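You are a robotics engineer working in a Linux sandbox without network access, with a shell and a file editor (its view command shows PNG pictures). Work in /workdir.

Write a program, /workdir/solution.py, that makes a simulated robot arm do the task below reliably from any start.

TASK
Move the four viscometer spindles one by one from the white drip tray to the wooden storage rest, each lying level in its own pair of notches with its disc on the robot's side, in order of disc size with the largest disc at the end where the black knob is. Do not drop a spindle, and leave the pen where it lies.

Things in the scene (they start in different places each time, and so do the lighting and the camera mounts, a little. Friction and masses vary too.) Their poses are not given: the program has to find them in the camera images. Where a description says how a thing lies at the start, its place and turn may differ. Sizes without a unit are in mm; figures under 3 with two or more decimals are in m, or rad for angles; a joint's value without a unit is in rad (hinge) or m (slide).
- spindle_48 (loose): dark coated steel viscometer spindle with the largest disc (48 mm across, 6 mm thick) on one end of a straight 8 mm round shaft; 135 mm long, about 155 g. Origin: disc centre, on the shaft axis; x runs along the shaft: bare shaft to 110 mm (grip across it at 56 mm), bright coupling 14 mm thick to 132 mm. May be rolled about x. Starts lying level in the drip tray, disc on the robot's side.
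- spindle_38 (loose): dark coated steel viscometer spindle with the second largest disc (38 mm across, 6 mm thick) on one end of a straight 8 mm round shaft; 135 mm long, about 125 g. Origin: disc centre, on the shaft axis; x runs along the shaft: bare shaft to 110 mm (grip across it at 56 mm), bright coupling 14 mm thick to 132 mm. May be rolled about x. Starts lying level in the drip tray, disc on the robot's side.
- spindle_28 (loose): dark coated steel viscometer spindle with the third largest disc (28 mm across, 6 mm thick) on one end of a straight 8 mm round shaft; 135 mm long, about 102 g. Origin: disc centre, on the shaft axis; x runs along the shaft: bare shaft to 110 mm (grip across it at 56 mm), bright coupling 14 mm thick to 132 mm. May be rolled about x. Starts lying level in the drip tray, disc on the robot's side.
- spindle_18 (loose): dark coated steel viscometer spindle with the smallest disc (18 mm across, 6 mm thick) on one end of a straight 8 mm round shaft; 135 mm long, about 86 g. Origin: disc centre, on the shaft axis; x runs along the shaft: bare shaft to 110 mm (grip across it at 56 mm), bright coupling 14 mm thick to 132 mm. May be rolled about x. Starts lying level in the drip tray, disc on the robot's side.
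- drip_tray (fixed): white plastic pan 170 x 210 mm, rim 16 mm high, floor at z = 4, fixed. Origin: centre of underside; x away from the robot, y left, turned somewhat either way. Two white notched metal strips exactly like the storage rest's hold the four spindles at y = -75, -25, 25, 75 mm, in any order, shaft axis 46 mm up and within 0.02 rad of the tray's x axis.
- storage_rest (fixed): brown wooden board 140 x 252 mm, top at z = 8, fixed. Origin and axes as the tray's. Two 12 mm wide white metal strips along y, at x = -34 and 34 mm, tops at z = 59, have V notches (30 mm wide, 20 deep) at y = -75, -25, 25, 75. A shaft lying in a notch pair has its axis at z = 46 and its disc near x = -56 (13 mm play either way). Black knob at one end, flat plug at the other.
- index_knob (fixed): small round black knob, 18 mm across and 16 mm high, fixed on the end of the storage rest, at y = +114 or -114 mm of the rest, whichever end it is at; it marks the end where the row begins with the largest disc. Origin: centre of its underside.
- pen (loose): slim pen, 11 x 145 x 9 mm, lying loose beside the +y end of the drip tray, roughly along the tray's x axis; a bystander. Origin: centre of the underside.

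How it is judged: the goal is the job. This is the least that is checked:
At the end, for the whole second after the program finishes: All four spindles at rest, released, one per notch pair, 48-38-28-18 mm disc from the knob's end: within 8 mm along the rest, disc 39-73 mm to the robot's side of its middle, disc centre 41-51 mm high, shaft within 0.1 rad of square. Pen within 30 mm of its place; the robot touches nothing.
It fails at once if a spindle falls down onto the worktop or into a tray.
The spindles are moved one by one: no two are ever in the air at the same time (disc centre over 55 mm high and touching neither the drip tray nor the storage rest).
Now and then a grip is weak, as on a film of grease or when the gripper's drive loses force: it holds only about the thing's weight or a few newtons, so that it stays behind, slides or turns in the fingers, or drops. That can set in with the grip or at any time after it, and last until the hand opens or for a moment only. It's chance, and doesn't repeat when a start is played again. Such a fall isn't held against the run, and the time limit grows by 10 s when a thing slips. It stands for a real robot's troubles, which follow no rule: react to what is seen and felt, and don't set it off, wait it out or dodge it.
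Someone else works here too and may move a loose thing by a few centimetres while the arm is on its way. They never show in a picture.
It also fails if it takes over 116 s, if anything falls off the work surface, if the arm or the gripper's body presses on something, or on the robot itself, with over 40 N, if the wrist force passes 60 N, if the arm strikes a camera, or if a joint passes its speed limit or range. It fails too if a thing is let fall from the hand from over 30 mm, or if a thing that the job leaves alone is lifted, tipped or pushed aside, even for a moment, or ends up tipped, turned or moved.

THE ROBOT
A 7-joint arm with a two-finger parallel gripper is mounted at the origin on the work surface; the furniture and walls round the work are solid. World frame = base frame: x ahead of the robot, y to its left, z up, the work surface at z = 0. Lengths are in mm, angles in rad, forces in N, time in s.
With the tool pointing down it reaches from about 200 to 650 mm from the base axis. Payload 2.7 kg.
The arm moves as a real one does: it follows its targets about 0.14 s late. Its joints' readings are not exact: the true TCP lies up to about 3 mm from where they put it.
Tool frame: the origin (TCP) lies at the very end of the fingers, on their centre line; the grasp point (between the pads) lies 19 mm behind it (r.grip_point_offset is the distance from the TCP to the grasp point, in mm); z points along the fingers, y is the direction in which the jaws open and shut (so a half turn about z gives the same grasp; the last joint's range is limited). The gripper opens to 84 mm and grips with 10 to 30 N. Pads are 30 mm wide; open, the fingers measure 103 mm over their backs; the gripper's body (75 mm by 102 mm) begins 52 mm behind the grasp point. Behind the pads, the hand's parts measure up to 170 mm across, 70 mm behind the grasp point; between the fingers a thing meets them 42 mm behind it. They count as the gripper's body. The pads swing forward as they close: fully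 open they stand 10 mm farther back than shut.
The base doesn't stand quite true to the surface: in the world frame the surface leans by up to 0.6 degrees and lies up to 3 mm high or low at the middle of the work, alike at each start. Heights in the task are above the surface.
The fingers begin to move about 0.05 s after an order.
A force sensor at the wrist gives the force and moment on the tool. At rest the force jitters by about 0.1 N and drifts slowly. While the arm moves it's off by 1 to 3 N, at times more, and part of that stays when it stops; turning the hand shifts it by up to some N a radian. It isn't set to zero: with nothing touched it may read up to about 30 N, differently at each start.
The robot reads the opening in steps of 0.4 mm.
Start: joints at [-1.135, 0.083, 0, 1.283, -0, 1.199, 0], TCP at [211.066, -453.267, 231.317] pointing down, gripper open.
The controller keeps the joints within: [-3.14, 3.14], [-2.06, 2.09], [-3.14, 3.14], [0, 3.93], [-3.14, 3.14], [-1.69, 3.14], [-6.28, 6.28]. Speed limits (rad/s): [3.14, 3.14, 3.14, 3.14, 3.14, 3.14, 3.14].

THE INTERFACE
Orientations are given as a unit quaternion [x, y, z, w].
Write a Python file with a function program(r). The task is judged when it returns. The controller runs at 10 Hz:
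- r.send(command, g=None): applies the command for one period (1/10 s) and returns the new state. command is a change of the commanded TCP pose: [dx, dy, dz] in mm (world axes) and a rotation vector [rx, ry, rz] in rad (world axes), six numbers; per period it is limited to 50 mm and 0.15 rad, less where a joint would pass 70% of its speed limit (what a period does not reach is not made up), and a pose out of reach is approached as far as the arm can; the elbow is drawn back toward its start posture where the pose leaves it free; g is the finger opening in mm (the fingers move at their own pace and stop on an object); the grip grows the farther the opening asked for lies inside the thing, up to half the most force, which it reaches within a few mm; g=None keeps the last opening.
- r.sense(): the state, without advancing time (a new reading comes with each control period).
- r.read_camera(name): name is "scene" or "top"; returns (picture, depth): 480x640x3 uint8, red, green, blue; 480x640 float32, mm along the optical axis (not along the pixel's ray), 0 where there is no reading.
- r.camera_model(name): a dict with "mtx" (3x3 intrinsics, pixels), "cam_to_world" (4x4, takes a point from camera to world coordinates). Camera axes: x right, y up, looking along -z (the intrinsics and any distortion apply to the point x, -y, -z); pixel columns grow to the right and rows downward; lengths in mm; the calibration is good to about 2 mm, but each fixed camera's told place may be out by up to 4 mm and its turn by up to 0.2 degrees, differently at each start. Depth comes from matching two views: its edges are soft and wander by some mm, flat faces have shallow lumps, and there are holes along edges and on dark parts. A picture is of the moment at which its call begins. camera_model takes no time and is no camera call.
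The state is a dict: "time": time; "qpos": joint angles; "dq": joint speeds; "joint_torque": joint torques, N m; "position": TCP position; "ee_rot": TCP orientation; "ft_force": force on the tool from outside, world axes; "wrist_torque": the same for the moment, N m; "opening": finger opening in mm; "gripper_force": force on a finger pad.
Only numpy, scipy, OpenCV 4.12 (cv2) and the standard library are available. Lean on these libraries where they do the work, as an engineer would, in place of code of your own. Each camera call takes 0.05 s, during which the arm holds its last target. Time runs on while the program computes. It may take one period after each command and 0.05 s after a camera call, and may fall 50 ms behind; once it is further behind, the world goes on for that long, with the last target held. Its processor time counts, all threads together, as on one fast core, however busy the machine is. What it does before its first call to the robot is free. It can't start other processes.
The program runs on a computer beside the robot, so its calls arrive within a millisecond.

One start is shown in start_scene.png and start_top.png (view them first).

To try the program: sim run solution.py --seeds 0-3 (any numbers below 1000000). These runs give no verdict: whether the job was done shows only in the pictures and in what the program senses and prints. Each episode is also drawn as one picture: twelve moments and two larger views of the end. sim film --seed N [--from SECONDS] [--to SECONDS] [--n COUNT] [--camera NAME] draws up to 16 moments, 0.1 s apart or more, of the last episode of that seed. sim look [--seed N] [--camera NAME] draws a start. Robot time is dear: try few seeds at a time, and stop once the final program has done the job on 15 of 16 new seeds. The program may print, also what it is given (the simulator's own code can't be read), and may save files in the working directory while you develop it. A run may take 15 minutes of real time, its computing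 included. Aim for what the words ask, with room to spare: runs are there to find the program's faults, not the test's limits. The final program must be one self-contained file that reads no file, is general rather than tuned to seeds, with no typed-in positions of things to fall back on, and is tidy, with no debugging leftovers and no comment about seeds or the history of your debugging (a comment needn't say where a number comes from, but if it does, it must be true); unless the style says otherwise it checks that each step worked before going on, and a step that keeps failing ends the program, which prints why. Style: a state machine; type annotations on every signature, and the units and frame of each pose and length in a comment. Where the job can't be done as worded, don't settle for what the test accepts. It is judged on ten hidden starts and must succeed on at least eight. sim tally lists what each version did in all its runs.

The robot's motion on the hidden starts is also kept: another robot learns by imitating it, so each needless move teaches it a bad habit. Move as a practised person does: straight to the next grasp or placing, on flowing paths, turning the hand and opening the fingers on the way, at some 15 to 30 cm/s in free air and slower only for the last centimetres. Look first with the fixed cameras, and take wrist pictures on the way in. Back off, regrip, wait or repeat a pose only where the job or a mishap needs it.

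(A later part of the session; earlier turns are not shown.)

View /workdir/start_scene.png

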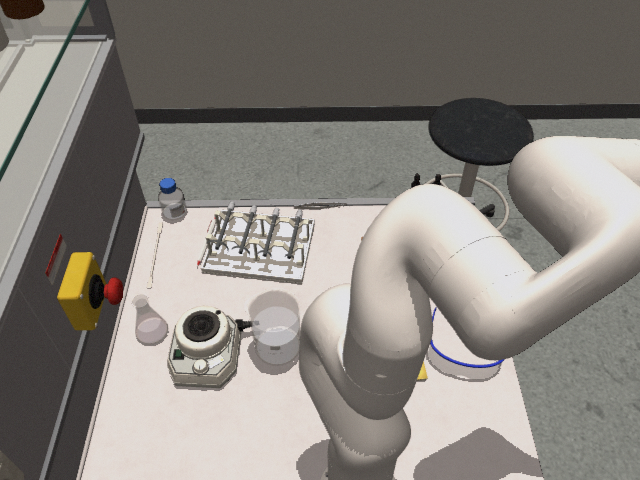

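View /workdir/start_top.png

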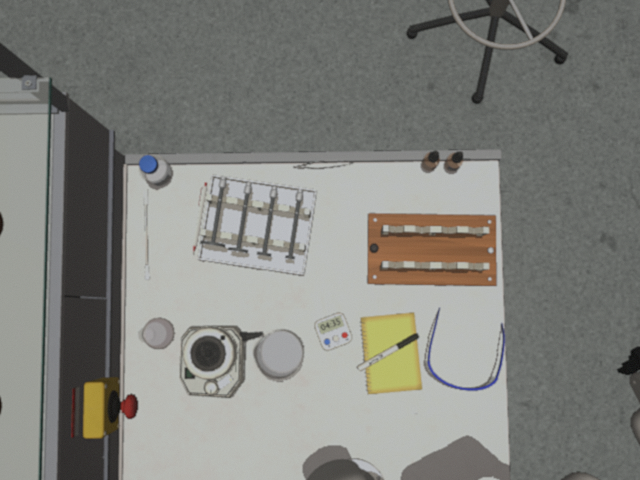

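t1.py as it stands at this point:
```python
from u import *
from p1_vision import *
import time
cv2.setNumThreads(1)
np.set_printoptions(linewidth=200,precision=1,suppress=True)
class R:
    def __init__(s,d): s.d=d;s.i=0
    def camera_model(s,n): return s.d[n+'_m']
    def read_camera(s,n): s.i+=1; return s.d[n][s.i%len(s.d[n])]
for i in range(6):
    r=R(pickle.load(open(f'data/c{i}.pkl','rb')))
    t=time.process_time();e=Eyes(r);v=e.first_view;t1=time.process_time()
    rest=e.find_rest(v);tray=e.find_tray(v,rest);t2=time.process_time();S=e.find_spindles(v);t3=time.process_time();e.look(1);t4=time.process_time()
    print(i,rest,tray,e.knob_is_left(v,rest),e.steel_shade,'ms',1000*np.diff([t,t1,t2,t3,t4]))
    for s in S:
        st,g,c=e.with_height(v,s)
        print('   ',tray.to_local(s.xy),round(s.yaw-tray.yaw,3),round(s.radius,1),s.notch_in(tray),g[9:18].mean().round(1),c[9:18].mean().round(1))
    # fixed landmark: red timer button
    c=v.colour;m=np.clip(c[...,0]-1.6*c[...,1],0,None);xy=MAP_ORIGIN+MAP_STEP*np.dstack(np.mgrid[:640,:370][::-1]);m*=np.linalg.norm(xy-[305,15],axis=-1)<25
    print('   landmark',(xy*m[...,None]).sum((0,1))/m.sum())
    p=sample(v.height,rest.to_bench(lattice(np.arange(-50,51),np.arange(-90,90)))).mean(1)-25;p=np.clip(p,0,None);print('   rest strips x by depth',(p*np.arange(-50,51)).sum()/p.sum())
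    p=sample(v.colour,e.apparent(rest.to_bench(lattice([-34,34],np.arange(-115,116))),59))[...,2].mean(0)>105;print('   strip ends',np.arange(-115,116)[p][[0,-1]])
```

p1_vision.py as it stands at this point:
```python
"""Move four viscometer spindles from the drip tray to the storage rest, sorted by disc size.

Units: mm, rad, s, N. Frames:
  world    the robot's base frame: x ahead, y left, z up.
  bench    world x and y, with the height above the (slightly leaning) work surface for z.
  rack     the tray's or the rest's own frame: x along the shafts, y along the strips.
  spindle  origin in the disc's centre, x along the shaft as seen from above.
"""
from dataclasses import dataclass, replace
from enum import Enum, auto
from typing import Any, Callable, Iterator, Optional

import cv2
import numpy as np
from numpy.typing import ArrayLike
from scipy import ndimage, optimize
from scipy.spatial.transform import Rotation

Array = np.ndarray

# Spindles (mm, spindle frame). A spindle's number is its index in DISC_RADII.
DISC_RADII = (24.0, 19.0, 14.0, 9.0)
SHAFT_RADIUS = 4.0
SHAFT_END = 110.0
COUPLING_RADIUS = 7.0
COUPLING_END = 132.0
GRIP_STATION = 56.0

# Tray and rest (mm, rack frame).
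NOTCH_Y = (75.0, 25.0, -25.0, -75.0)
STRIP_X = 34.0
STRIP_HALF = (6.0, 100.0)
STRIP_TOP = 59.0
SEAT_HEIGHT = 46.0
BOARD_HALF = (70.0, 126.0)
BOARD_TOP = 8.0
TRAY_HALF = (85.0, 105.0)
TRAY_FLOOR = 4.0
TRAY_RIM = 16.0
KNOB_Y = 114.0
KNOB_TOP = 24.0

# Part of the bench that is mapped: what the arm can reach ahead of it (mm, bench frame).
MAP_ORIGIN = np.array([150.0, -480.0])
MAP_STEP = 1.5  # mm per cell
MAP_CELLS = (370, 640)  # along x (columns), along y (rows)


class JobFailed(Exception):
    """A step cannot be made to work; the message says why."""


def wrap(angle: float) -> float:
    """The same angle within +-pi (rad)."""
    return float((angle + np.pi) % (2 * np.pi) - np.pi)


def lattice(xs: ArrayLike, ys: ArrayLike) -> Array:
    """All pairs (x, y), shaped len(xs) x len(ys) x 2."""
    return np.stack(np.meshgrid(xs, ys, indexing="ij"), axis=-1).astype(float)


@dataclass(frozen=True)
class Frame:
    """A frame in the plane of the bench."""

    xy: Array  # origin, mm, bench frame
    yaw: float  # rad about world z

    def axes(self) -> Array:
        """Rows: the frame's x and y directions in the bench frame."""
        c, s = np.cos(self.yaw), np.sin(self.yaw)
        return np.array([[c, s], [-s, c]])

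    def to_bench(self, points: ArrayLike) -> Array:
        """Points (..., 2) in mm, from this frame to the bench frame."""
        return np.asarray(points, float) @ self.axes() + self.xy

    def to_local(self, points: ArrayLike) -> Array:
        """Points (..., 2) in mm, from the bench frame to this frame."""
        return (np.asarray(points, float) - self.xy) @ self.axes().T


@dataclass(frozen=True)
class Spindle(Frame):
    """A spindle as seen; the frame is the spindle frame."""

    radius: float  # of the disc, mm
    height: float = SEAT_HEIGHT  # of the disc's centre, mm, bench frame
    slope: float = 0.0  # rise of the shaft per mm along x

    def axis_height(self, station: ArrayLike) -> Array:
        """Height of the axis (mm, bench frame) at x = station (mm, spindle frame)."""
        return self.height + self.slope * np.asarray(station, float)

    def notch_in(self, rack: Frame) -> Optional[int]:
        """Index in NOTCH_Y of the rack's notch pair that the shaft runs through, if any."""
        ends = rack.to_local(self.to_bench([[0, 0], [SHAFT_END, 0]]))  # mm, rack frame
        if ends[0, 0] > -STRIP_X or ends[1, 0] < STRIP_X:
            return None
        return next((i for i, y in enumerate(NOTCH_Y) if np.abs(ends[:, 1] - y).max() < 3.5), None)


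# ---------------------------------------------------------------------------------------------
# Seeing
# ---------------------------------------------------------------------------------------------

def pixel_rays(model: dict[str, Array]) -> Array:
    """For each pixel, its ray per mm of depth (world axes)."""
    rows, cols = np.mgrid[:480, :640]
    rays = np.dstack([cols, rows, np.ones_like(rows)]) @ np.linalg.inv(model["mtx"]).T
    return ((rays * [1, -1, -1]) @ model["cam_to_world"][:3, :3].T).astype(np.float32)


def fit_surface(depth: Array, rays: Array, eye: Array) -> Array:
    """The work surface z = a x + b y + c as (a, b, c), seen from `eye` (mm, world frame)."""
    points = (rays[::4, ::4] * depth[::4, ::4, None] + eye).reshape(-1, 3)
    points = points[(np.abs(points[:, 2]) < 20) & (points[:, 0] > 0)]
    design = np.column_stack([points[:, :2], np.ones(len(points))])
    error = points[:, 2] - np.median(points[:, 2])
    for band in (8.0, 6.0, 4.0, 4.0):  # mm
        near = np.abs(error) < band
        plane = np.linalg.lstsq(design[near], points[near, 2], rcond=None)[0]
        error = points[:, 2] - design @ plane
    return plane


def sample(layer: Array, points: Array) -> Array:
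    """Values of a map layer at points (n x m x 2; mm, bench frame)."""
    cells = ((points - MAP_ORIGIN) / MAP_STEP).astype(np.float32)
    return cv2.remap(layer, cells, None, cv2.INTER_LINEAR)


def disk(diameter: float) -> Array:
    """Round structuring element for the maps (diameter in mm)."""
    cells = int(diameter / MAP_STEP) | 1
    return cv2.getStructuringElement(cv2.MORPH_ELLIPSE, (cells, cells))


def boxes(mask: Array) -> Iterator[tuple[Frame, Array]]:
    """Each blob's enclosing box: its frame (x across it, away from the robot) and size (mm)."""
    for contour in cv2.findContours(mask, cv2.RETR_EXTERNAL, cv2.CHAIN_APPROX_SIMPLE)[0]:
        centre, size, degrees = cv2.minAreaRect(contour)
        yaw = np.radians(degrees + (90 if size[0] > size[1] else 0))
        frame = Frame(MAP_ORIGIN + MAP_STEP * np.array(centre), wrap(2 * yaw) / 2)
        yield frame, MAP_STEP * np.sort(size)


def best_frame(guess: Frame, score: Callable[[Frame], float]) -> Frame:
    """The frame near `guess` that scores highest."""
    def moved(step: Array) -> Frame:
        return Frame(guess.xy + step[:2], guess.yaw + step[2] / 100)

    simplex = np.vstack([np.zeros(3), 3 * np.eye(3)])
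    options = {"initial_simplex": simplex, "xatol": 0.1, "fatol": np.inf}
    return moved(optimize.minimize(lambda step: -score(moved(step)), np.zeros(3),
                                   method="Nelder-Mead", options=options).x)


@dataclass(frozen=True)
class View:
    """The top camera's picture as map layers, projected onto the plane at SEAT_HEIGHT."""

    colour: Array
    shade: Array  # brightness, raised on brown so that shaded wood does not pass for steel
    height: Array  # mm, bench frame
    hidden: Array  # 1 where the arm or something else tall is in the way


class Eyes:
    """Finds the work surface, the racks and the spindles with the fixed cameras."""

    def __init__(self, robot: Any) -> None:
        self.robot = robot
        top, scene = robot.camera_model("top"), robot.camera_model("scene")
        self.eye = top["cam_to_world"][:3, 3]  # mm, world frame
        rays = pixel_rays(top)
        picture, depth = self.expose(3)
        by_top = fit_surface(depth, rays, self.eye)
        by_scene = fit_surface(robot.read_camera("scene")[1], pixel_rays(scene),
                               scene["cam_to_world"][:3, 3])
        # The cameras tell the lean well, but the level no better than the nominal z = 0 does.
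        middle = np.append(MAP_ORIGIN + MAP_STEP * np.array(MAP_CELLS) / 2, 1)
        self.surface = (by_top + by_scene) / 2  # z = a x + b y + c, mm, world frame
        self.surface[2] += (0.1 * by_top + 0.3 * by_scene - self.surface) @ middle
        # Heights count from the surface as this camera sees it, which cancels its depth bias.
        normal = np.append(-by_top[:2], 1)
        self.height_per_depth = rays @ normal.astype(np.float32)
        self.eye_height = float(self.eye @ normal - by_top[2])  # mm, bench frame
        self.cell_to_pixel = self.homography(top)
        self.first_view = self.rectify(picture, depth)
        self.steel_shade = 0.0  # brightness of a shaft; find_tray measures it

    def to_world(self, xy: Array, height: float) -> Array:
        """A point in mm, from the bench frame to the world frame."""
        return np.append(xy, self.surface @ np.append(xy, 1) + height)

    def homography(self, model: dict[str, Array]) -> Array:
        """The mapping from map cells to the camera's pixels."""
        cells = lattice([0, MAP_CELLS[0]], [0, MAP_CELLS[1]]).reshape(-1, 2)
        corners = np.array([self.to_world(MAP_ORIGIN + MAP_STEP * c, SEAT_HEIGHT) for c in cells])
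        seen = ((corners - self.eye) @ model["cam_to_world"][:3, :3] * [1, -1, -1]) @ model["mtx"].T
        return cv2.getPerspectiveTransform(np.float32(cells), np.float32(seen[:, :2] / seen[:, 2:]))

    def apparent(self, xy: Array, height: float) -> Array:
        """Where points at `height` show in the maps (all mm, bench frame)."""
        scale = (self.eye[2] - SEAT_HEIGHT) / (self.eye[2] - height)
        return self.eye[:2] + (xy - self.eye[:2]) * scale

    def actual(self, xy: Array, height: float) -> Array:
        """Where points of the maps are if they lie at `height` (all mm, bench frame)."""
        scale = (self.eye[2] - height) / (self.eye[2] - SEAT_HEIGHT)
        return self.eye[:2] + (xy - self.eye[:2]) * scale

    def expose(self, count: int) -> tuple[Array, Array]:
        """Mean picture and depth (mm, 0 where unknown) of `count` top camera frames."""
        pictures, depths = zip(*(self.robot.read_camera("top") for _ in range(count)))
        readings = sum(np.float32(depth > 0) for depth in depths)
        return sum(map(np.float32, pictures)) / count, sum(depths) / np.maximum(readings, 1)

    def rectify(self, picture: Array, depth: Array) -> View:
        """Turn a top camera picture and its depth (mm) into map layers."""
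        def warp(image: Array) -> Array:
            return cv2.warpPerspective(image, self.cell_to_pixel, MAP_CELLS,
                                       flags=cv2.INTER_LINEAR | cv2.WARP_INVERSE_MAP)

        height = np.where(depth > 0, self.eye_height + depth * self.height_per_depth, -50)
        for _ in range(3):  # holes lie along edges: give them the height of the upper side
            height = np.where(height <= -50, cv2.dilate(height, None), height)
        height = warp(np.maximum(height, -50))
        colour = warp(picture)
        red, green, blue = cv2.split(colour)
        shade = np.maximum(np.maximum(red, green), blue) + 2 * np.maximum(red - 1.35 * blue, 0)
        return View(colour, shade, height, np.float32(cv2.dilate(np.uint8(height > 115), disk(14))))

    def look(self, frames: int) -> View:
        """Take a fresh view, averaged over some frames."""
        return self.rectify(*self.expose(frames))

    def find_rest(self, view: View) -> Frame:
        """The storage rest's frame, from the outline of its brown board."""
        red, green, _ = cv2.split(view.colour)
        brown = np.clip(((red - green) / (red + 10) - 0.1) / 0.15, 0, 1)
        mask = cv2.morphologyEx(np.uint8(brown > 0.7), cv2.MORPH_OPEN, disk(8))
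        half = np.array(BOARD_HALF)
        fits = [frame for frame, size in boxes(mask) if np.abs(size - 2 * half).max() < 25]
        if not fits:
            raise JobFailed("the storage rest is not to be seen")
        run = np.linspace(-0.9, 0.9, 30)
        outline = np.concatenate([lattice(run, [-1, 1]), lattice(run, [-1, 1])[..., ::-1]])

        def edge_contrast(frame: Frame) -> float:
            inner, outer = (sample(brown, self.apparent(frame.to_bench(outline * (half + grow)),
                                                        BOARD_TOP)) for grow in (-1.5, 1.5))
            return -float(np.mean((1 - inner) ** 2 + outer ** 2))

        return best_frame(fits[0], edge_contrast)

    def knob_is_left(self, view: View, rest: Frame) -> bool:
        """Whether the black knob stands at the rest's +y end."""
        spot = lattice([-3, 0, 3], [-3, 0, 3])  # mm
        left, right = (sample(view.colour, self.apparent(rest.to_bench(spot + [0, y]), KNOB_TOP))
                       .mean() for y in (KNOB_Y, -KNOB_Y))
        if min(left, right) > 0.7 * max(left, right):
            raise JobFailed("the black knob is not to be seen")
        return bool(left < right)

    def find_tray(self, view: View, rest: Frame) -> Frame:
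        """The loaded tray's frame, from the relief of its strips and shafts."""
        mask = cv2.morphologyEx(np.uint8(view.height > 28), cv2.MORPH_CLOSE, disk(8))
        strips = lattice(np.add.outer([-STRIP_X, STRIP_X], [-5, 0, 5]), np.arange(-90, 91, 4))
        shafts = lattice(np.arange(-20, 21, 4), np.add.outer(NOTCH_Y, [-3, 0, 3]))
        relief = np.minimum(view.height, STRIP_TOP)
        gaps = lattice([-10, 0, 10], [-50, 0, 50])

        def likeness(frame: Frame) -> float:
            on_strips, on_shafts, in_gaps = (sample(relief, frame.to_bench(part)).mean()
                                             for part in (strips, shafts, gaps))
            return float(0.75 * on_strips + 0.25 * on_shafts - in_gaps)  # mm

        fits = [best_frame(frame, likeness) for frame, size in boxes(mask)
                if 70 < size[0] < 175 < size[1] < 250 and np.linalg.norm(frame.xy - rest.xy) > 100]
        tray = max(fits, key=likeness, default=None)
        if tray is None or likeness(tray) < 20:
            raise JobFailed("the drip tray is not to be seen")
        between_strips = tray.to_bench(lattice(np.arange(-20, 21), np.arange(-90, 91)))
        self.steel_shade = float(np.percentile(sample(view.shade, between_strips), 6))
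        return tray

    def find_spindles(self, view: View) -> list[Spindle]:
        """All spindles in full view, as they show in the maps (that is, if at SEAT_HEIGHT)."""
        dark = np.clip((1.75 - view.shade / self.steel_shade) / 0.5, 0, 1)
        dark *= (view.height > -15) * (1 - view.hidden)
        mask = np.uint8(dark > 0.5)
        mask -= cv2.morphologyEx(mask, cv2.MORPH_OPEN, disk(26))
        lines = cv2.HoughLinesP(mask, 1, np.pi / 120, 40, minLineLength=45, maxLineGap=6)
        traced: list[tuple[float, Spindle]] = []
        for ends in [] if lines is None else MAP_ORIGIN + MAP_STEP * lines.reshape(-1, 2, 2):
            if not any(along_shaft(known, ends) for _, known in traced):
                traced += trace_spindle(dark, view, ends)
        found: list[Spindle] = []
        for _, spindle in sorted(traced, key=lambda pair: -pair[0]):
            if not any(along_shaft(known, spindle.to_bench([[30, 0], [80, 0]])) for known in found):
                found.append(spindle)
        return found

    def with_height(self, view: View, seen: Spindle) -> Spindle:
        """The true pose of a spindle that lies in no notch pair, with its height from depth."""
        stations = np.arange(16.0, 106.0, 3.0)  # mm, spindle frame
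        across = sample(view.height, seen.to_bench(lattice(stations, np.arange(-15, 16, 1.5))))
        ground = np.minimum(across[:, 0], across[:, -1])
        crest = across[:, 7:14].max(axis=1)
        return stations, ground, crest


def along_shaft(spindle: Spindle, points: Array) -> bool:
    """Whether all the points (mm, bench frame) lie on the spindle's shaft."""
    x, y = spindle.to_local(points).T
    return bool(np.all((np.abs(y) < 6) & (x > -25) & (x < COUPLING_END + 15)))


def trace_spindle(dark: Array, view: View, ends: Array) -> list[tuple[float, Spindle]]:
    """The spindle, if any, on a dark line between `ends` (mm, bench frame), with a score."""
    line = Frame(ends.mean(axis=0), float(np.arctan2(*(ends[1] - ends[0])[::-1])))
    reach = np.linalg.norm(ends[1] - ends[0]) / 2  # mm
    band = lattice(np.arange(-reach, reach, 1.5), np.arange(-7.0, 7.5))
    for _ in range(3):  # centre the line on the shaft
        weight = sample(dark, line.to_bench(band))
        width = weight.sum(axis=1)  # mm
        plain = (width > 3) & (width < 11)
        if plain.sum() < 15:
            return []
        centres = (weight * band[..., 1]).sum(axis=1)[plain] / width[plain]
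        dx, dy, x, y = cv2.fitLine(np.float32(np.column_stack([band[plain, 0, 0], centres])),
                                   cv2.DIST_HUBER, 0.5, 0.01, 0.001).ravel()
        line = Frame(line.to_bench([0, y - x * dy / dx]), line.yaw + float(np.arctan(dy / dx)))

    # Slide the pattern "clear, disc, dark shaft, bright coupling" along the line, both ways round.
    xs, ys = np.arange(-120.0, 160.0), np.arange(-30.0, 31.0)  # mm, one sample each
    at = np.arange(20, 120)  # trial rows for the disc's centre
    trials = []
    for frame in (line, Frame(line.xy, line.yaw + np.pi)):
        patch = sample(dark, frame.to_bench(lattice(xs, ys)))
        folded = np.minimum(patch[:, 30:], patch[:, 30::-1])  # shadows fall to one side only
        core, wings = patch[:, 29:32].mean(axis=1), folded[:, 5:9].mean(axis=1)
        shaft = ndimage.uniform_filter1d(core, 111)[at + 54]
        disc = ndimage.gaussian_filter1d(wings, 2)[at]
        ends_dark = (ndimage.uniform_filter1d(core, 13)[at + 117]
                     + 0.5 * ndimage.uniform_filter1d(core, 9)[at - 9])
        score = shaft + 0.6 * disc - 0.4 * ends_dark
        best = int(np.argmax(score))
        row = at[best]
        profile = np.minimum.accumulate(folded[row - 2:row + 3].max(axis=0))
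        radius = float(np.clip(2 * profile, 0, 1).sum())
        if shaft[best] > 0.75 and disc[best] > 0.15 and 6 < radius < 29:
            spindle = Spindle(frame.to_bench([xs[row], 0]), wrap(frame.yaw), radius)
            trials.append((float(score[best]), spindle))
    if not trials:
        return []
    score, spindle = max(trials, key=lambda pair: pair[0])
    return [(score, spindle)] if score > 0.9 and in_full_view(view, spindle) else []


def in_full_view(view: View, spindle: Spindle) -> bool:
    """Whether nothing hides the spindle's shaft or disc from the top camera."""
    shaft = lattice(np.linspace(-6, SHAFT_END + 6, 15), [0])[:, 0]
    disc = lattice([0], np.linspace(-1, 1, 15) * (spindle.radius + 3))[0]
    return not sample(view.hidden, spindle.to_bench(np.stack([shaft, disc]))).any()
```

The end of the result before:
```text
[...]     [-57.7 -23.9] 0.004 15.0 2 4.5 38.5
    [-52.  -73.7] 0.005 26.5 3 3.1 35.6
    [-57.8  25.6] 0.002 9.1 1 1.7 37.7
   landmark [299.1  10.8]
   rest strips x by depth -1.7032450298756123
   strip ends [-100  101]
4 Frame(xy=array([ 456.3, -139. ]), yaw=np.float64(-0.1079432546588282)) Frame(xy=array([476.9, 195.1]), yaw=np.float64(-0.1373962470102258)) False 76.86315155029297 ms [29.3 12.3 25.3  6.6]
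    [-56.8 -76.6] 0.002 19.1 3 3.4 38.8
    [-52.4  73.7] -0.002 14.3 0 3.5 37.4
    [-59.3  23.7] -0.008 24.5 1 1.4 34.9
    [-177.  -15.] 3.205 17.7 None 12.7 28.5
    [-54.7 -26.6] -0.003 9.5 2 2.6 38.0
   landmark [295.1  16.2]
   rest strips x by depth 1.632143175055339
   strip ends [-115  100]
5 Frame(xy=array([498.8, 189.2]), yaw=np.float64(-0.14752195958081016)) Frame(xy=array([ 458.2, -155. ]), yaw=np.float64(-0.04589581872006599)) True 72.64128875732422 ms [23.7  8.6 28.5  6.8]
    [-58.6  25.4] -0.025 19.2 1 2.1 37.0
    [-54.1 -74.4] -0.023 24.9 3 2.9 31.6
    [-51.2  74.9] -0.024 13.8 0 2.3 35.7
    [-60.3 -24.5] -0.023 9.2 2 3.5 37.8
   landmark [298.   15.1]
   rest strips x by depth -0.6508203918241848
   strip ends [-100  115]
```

```bash
cd /workdir; cat > t2.py <<'E'
exec(open('t1.py').read().split('for i in')[0])
np.set_printoptions(linewidth=250)
for i in range(6):
    r=R(pickle.load(open(f'data/c{i}.pkl','rb')))
    e=Eyes(r);v=e.first_view
    rest=e.find_rest(v);tray=e.find_tray(v,rest)
    z=sample(v.shade,tray.to_bench(lattice(np.arange(-20,21),np.arange(-100,100)))).reshape(41,4,50)
    print(i,e.steel_shade,np.median(z.min(2),0));e.steel_shade=np.median(z.min(2))
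    for s in e.find_spindles(v):
        print('   ',tray.to_local(s.xy),round(s.radius,1), sample(v.colour,s.to_bench([[[56,0]]])).ravel())
        print('      ',sample(v.shade,s.to_bench(lattice([-1,0,1],np.arange(-30,31,2)))).mean(0).astype(int))
E
python3 t2.py
```

```text
0 72.96701049804688 [62.6 63.3 63.9 61.2]
    [-56.9 -25.5] 26.1 [62.3 62.3 61.1]
       [108 110 108  90  61  52  55  54  54  59  65  69  70  67  69  74  76  77  80  83  87  89  87  79  72  70  78 104 126 125 109]
    [-59.3 -75.3] 14.5 [62.6 62.5 61.8]
       [185 206 188 150 124 118 113 104  84  61  58  64  68  65  65  71  77  82  85  85  80  90 121 140 138 133 136 143 130 108  98]
    [-54.2  24.4] 18.2 [64.6 64.4 63. ]
       [ 87  90 103 110 108  94  67  51  54  57  61  70  75  72  65  65  70  84  93  91  90  86  83  91 126 178 208 187 176 186 185]
    [-51.4  74.1] 7.9 [59.6 59.9 59.4]
       [195 211 190 152 132 128 121 116 113 109  97  80  73  72  70  72  78  83  91 126 177 212 197 150 114 146 186 190 170 146 139]
1 67.5107650756836 [58.6 60.6 60.8 61.9]
    [-57.7 -23.5] 23.6 [59.1 59.2 57.3]
       [129 166 168 124  84  72  76  77  78  83  84  78  71  70  70  69  67  65  64  65  66  62  54  51  50  51  78 127 168 170 171]
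    [-56.1  76.2] 13.1 [58.3 59.4 56.7]
       [105 107 108 111 112 120 148 169 148 101  86  87  84  77  70  67  67  69  72  67  56  60  98 149 180 188 190 191 191 188 173]
    [-50.9  26.2] 18.2 [60.7 60.8 57.9]
       [162 186 191 193 190 163 112  81  79  83  89  90  84  76  70  68  67  68  72  71  63  55  51  69 125 172 187 188 192 192 191]
    [-55.6 -73.5] 8.1 [58.6 58.8 56.3]
       [183 184 183 184 179 147 106 107 152 179 163 118  92  77  68  64  61  66  82 121 164 171 136 106 107 140 179 180 145 114 105]
2 76.88929748535156 [65.6 65.7 64.5 62.1]
    [-54.3  74.4] 15.1 [59.5 59.3 60.5]
       [ 93 108 120 133 142 147 152 152 131  96  82  80  80  71  61  66  75  85  90  92  93  93  95 100 101 135 183 197 165 118 111]
    [-53.6  24.5] 20.6 [62.1 62.1 62.5]
       [107 107 114 135 150 136 102  81  68  67  71  79  79  72  67  72  83  93  98  97  91  86  86  84  83  95 110 125 145 156 162]
    [-57.7 -25.4] 25.6 [66.1 66.5 66. ]
       [116 112 106  88  73  79  85  82  78  78  82  82  81  76  66  66  75  83  90  90  86  80  77  76  73  68  73 102 128 136 126]
    [-55.3 -75.5] 8.3 [65.3 65.5 65.6]
       [137 134 116 111 114 122 133 155 190 208 188 132  82  66  65  69  75  78  83 110 155 187 197 190 159 123 112 111 113 132 156]
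3 60.772857666015625 [57.6 56.6 56.6 56.1]
    [-54.3  75. ] 18.2 [55.  55.2 55.8]
       [221 221 221 222 208 164 100  71  65  65  66  68  67  65  65  66  65  65  64  63  62  70  76  81 108 173 214 221 208 192 177]
    [-57.7 -24. ] 14.8 [56.2 55.6 55.6]
       [174 177 180 183 189 205 205 162 103  79  77  72  65  60  54  50  54  56  54  52  56  68  87 126 182 217 220 219 219 219 219]
    [-52.8 -74.1] 25.6 [77.1 75.7 73.1]
       [183 169 128  86  69  59  64  74  73  70  73  74  72  68  67  65  63  60  57  55  58  63  65  65  62  61  71  85  95 118 175]
    [-57.6  25.7] 8.9 [57.1 56.9 57.1]
       [216 220 219 219 219 219 219 220 219 197 146 103  81  67  64  61  55  54  69 106 152 199 220 222 221 221 221 222 220 204 172]
4 76.86315155029297 [72.2 70.8 72.7 72.3]
    [-56.8 -76.4] 18.9 [70.8 72.5 68.7]
       [161 188 194 194 187 168 126  89  76  79  82  81  78  78  79  79  77  79  83  85  83  80  78  79 102 155 190 197 197 196 196]
    [-51.9  73.6] 14.1 [70.  72.3 68.7]
       [197 197 198 197 192 188 189 184 144  79  59  66  77  78  76  76  77  81  86  86  80  97 140 168 143 136 166 183 183 173 168]
    [-59.1  23.7] 24.2 [71.5 73.1 70.1]
       [188 183 167 126  78  63  64  71  74  73  74  76  80  80  80  82  84  85  85  85  85  84  82  81  79  77  91 127 162 172 172]
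    [-55.  -26.6] 9.0 [64.5 66.3 62.7]
       [163 191 197 197 196 196 197 194 189 181 157 112  74  65  69  75  80  81  81 105 151 188 196 197 197 196 197 196 189 177 166]
5 72.64128875732422 [64.  64.1 64.9 65.5]
    [-54.8 -74.3] 24.2 [65.9 63.7 62.1]
       [188 184 161 119  78  64  62  70  78  82  83  85  85  83  79  77  73  70  70  67  63  59  57  58  55  54  70 112 145 157 158]
    [-59.   25.4] 18.8 [65.  62.8 61. ]
       [162 168 188 196 189 161 110  79  75  81  84  85  85  81  78  77  76  74  72  70  67  64  60  64  97 136 158 160 160 163 169]
    [-51.3  74.9] 13.5 [65.3 62.7 61. ]
       [189 188 184 183 189 192 194 184 147 100  77  80  85  85  80  77  76  76  74  68  65  77 123 155 162 161 165 176 184 176 160]
    [-60.6 -24.4] 8.6 [65.1 62.5 60.9]
       [192 191 191 192 195 196 195 195 195 189 161 112  84  81  82  80  73  68  69 100 144 162 163 162 161 164 170 189 196 189 156]
```

```bash
cd /workdir; python3 - <<'E'
s=open('p1_vision.py').read()
s=s.replace('''        between_strips = tray.to_bench(lattice(np.arange(-20, 21), np.arange(-90, 91)))
        self.steel_shade = float(np.percentile(sample(view.shade, between_strips), 6))
''','''        cuts = sample(view.shade, tray.to_bench(lattice(np.arange(-20, 21), np.arange(-100, 100))))
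        self.steel_shade = float(np.median(cuts.reshape(-1, 50).min(axis=1)))
''')
s=s.replace('''        dark = np.clip((1.75 - view.shade / self.steel_shade) / 0.5, 0, 1)
        dark *= (view.height > -15) * (1 - view.hidden)
        mask = np.uint8(dark > 0.5)
        mask -= cv2.morphologyEx(mask, cv2.MORPH_OPEN, disk(26))
        lines = cv2.HoughLinesP(mask, 1, np.pi / 120, 40, minLineLength=45, maxLineGap=6)
''','''        tone = np.log((view.shade + 1) / self.steel_shade)  # 0 on a lit shaft
        narrow = cv2.morphologyEx(tone, cv2.MORPH_BLACKHAT, disk(16))
        dark = np.clip(np.minimum((0.5 - tone) / 0.3, (narrow - 0.05) / 0.25), 0, 1)
        dark *= (view.height > -15) * (1 - view.hidden)
        lines = cv2.HoughLinesP(np.uint8(dark > 0.5), 1, np.pi / 120, 30,
                                minLineLength=40, maxLineGap=6)
''')
s=s.replace("trace_spindle(dark, view, ends)","trace_spindle(dark, tone, view, ends)").replace("def trace_spindle(dark: Array, view","def trace_spindle(dark: Array, tone: Array, view")
a=s.index("    # Slide the pattern");b=s.index("def in_full_view")
s=s[:a]+'''    # Slide the pattern "clear, disc, dark shaft, bright coupling" along the line, both ways round.
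    xs, ys = np.arange(-120.0, 160.0), np.arange(-30.0, 31.0)  # mm, one sample each
    rows = np.arange(20, 120)  # trial places of the disc's centre
    trials = []
    for frame in (line, Frame(line.xy, line.yaw + np.pi)):
        core = sample(dark, frame.to_bench(lattice(xs, [-1, 0, 1]))).mean(axis=1)
        shaft = ndimage.uniform_filter1d(core, 111)[rows + 54]
        overrun = (ndimage.uniform_filter1d(core, 13)[rows + 117]
                   + 0.5 * ndimage.uniform_filter1d(core, 9)[rows - 9])
        discs = disc_evidence(sample(tone, frame.to_bench(lattice(xs, ys))), rows)
        score = (shaft - 0.4 * overrun)[:, None] + 0.5 * discs
        place, size = np.unravel_index(np.argmax(score), score.shape)
        if shaft[place] > 0.75 and discs[place, size] > 0.15 and score[place, size] > 0.9:
            centre = frame.to_bench([xs[rows[place]], 0])
            trials.append((float(score[place, size]),
                           Spindle(centre, wrap(frame.yaw), DISC_RADII[size])))
    best = sorted(trials, key=lambda pair: -pair[0])[:1]
    return [pair for pair in best if in_full_view(view, pair[1])]


def disc_evidence(tone: Array, rows: Array) -> Array:
    """How much each of `rows` of a patch across a shaft (1 mm a sample) looks like each disc.

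    A disc seen edge-on is a thin dark bar that ends in a step up in brightness at the same
    distance on both sides of the shaft. Its shadow may prolong the bar, but not evenly.
    """
    tone = ndimage.uniform_filter1d(np.minimum(tone, 0.8), 3, axis=0)
    middle = tone.shape[1] // 2
    sides = np.stack([tone[:, middle:], tone[:, middle::-1]])
    evidence = []
    for radius in map(int, DISC_RADII):
        bar = sides[:, :, 5:radius - 1]
        step = np.minimum(sides[:, rows, radius + 3] - sides[:, rows, radius - 3], 0.5)
        thin = (np.minimum(bar[:, rows - 6], bar[:, rows + 6]) - bar[:, rows]).mean(axis=(0, 2))
        gaps = np.maximum(bar[:, rows].max(axis=(0, 2)) - 0.5, 0)
        evidence.append(step.min(axis=0) + 0.5 * step.mean(axis=0) + 0.5 * thin - 2 * gaps)
    return np.column_stack(evidence)


'''+s[b:]
open('p1_vision.py','w').write(s)
E
sed -i '/fixed landmark/,$d' t1.py; OPENBLAS_NUM_THREADS=1 python3 t1.py
cat > p2_arm.py <<'E'


# ---------------------------------------------------------------------------------------------
# Moving
# ---------------------------------------------------------------------------------------------
# A hand pose is (x, y, z, yaw, pitch): the grasp point in mm in the world frame, and the turn
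# about world z and the rise (rad) of the line across the pads, along which a held shaft lies.

PERIOD = 0.1  # s
CRUISE_SPEED = 280.0  # mm/s
LANDING_SPEED = 45.0  # mm/s
ACCELERATION = 900.0  # mm/s^2
MM_PER_UNIT = np.array([1, 1, 1, 220, 220])  # a turn of 1 rad counts as a way of 220 mm


def arch(start: Array, goal: Array, level: float, rise: bool) -> Array:
    """Closely spaced hand poses: up to world z = level (mm) if `rise`, across, and down."""
    def above(pose: Array, z: float) -> Array:
        return np.array([pose[0], pose[1], max(z, pose[2]), pose[3], pose[4]])

    def bend(foot: Array, corner: Array, toward: Array) -> Array:
        span = max(float(np.linalg.norm((toward - corner) * MM_PER_UNIT)), 1.0)
        first = above(foot, min(foot[2] + 20, corner[2]))
        last = corner + (toward - corner) * min(0.5, 70 / span)
        t = np.linspace(0, 1, 40)[:, None]
        return np.vstack([foot, (1 - t) ** 2 * first + 2 * t * (1 - t) * corner + t ** 2 * last])

    over_start, over_goal = above(start, level) if rise else start, above(goal, level)
    return np.vstack([bend(start, over_start, over_goal), bend(goal, over_goal, over_start)[::-1]])


def pace(path: Array, start_speed: float = 0.0, landing: float = 0.0) -> Array:
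    """One hand pose per control period along a path, slowly over its last `landing` mm."""
    way = np.append(0, np.cumsum(np.linalg.norm(np.diff(path, axis=0) * MM_PER_UNIT, axis=1)))
    if way[-1] < 1:
        return path[-1:]
    marks, gap = np.linspace(0, way[-1], int(way[-1] / 3) + 4, retstep=True)  # mm along the path

    def poses_at(distances: Array) -> Array:
        return np.column_stack([np.interp(distances, way, column) for column in path.T])

    bends = np.linalg.norm(np.diff(poses_at(marks) * MM_PER_UNIT, 2, axis=0), axis=1) / gap ** 2
    limit = np.minimum(CRUISE_SPEED, np.sqrt(1.3 * ACCELERATION / (np.pad(bends, 1) + 1e-9)))
    limit[marks > way[-1] - landing] = LANDING_SPEED
    limit[0], limit[-1] = start_speed, 0.0
    speed = np.sqrt((limit ** 2 + 2 * ACCELERATION * np.abs(marks[:, None] - marks)).min(axis=1))
    times = np.append(0, np.cumsum(2 * gap / (speed[1:] + speed[:-1])))
    ticks = np.linspace(0, times[-1], int(np.ceil(times[-1] / PERIOD)) + 1)[1:]
    return poses_at(np.interp(ticks, times, marks))


class Arm:
    """Commands hand poses and keeps the latest readings."""

    def __init__(self, robot: Any) -> None:
        self.robot = robot
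        self.state = robot.sense()
        self.target = self.pose()  # the commanded hand pose
        self.speed = 0.0  # of the target, mm/s

    def pose(self) -> Array:
        """The measured hand pose."""
        across, _, along = Rotation.from_quat(self.state["ee_rot"]).as_matrix().T
        point = self.state["position"] - self.robot.grip_point_offset * along
        return np.array([*point, np.arctan2(across[1], across[0]), np.arcsin(across[2])])

    def tool(self, pose: Array) -> tuple[Array, Rotation]:
        """The TCP's position (mm) and orientation in the world frame for a hand pose."""
        turn = Rotation.from_euler("ZYX", [pose[3], -pose[4], np.pi])
        return pose[:3] + turn.apply([0, 0, self.robot.grip_point_offset]), turn

    def step(self, pose: Array, opening: Optional[float] = None) -> None:
        """Command a hand pose, and a finger opening in mm, for one period."""
        (old_point, old_turn), (point, turn) = self.tool(self.target), self.tool(pose)
        command = np.append(point - old_point, (turn * old_turn.inv()).as_rotvec())
        self.state = self.robot.send(command, opening)
        self.speed = float(np.linalg.norm((pose - self.target) * MM_PER_UNIT)) / PERIOD
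        self.target = pose.copy()
E
cat > rec.py <<'E'

import pickle as _pk, time as _tm
class _Rec:
    def __init__(s,r): s.r=r;s.grip_point_offset=r.grip_point_offset;s.log=[];s.pics=[]
    def sense(s): return s.r.sense()
    def camera_model(s,n): return s.r.camera_model(n)
    def read_camera(s,n):
        st=s.r.sense();p=s.r.read_camera(n);s.pics.append((n,st,p));return p
    def send(s,c,g=None):
        st=s.r.send(c,g);s.log.append((np.array(c),g,st));return st
_program=program
def program(r):
    R=_Rec(r);s0=r.sense();ms={n:r.camera_model(n) for n in('top','scene')}
    n='data/r%d.pkl'%(int(abs(ms['top']['cam_to_world'][:3,3]).sum()*1e4)%100000);print(n)
    try: _program(R)
    finally: _pk.dump(dict(log=R.log,pics=R.pics,m=ms,s0=s0),open(n,'wb'))
E
cat > proto.py <<'E'

def program(r):
    e=Eyes(r);v=e.first_view;rest=e.find_rest(v);tray=e.find_tray(v,rest);left=e.knob_is_left(v,rest)
    S=sorted([s for s in e.find_spindles(v) if s.notch_in(tray) is not None],key=lambda s:-s.radius)
    print([s.radius for s in S],r.sense()['time']);a=Arm(r)
    for i,s in enumerate(S):
        g=np.array([*e.to_world(s.to_bench([56,0]),46),s.yaw,0])
        for k,p in enumerate(pace(arch(a.target,g,120,i>0),0,6)):
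            a.step(p,36)
            if i in(1,) and k%2==0: r.read_camera('top');r.read_camera('scene')
        for _ in range(3):a.step(g)
        for o in ([30,26,22,18,14,10,6,0,0,0] if i%2==0 else [0]*8): a.step(g,o)
        q=np.array([*e.to_world(rest.to_bench([0,NOTCH_Y[i if left else 3-i]]),47),rest.yaw,0])
        for k,p in enumerate(pace(arch(a.target,q,120,True),0,10)):
            a.step(p)
            if i in(1,) and k%2==0: r.read_camera('top');r.read_camera('scene')
        for _ in range(3):a.step(q)
        for _ in range(4):a.step(q,36)
    q[2]=130
    for p in pace(np.array([a.target,q])):a.step(p)
    for _ in range(3):a.step(q)
    r.read_camera('top');r.read_camera('scene')
    q=np.array([*e.to_world(tray.xy,130),0,0])
    for p in pace(np.array([a.target,q])):a.step(p)
    r.read_camera('top');r.read_camera('scene')
E
cat p1_vision.py p2_arm.py proto.py rec.py > dev.py; sim run dev.py --seeds 0-1
```

```text
0 Frame(xy=array([477.7, -77.9]), yaw=np.float64(0.0716320110185018)) Frame(xy=array([469.6, 219.1]), yaw=np.float64(-0.14907092092204716)) True 62.77793884277344 ms [40.2 17.6 14.9  7.2]
    [-56.6 -25.6] -0.007 24.0 2 3.0 36.4
    [-54.8  24.4] -0.01 19.0 1 1.6 34.0
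    [-59.1 -75.3] -0.01 14.0 3 3.1 37.9
    [-52.3  74.1] -0.007 9.0 0 3.7 35.9
1 Frame(xy=array([496.1, 217.7]), yaw=np.float64(-0.028562623107046076)) Frame(xy=array([ 485.4, -133.4]), yaw=np.float64(0.15041868644769485)) False 60.60107421875 ms [33.7 12.5 11.3  6.3]
    [-57.6 -23.5] -0.007 24.0 2 3.0 37.5
    [-57.1  76.2] -0.008 14.0 0 2.5 36.3
    [-51.2  26.2] -0.009 19.0 1 2.0 37.2
    [-56.1 -73.4] -0.008 9.0 3 1.8 33.3
2 Frame(xy=array([ 515.2, -112.6]), yaw=np.float64(-0.1426497546231938)) Frame(xy=array([498.1, 194.8]), yaw=np.float64(-0.1307787375608049)) False 64.64964294433594 ms [36.3 12.3 24.6  6.5]
    [-58.4 -25.4] -0.001 24.0 2 2.9 36.2
    [-55.7 -75.4] -0.001 9.0 3 2.5 37.0
    [-54.8  24.5] -0.0 19.0 1 2.3 36.6
    [-54.7  74.5] 0.001 14.0 0 4.2 37.9
3 Frame(xy=array([483.1, 167.1]), yaw=np.float64(-0.10651542552037015)) Frame(xy=array([ 485.3, -150.2]), yaw=np.float64(0.026334508910655034)) True 56.61747360229492 ms [25.2 13.3 11.6  6.2]
    [-58.5 -24.2] 0.002 14.0 2 4.5 38.2
    [-54.5  74.8] 0.01 19.0 0 1.4 35.1
    [-57.9  25.6] 0.002 9.0 1 1.7 37.7
    [-53.  -74.5] 0.005 24.0 3 2.8 35.4
4 Frame(xy=array([ 456.3, -139. ]), yaw=np.float64(-0.1079432546588282)) Frame(xy=array([476.9, 195.1]), yaw=np.float64(-0.1373962470102258)) False 71.95429992675781 ms [29.6 11.6 16.7  6.6]
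    [-57.1 -76.3] -0.0 19.0 3 3.6 38.7
    [-58.9  23.8] -0.007 24.0 1 1.3 34.9
    [-52.7  73.6] -0.002 14.0 0 3.6 37.3
    [-54.9 -26.6] -0.001 9.0 2 2.5 38.0
5 Frame(xy=array([498.8, 189.2]), yaw=np.float64(-0.14752195958081016)) Frame(xy=array([ 458.2, -155. ]), yaw=np.float64(-0.04589581872006599)) True 64.63715362548828 ms [27.7  8.1 19.8  6. ]
    [-54.8 -74.2] -0.025 24.0 3 2.9 31.6
    [-58.9  25.4] -0.025 19.0 1 2.0 37.0
    [-60.8 -24.4] -0.024 9.0 2 3.4 37.9
    [-51.4  75. ] -0.025 14.0 0 2.3 35.7
seed 0: stopped at 29.70 s: the program stopped with an error, or used up its computing time (29.7 s)
  peaks (forces smoothed over 0.04 s; joint_speed as a share of its limit): {'wrist_N': 3.82, 'joint_speed': 0.29}
  printed:
    Traceback (most recent call last):
      File "/workdir/dev.py", line 501, in program
        finally: _pk.dump(dict(log=R.log,pics=R.pics,m=ms,s0=s0),open(n,'wb'))
                 ~~~~~~~~^^^^^^^^^^^^^^^^^^^^^^^^^^^^^^^^^^^^^^^^^^^^^^^^^^^^^
    OSError: [Errno 27] File too large
    data/r27830.pkl
    [24.0, 19.0, 14.0, 9.0] 0.2
seed 1: stopped at 30.60 s: the program stopped with an error, or used up its computing time (30.6 s)
  peaks (forces smoothed over 0.04 s; joint_speed as a share of its limit): {'wrist_N': 11.36, 'joint_speed': 0.25}
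  printed:
    Traceback (most recent call last):
      File "/workdir/dev.py", line 501, in program
        finally: _pk.dump(dict(log=R.log,pics=R.pics,m=ms,s0=s0),open(n,'wb'))
                 ~~~~~~~~^^^^^^^^^^^^^^^^^^^^^^^^^^^^^^^^^^^^^^^^^^^^^^^^^^^^^
    OSError: [Errno 27] File too large
    data/r7919.pkl
    [24.0, 19.0, 14.0, 9.0] 0.2
seed 0 drawn, picture: /workdir/pics/film_8_0.png
seed 1 drawn, picture: /workdir/pics/film_8_1.png
2 run
```

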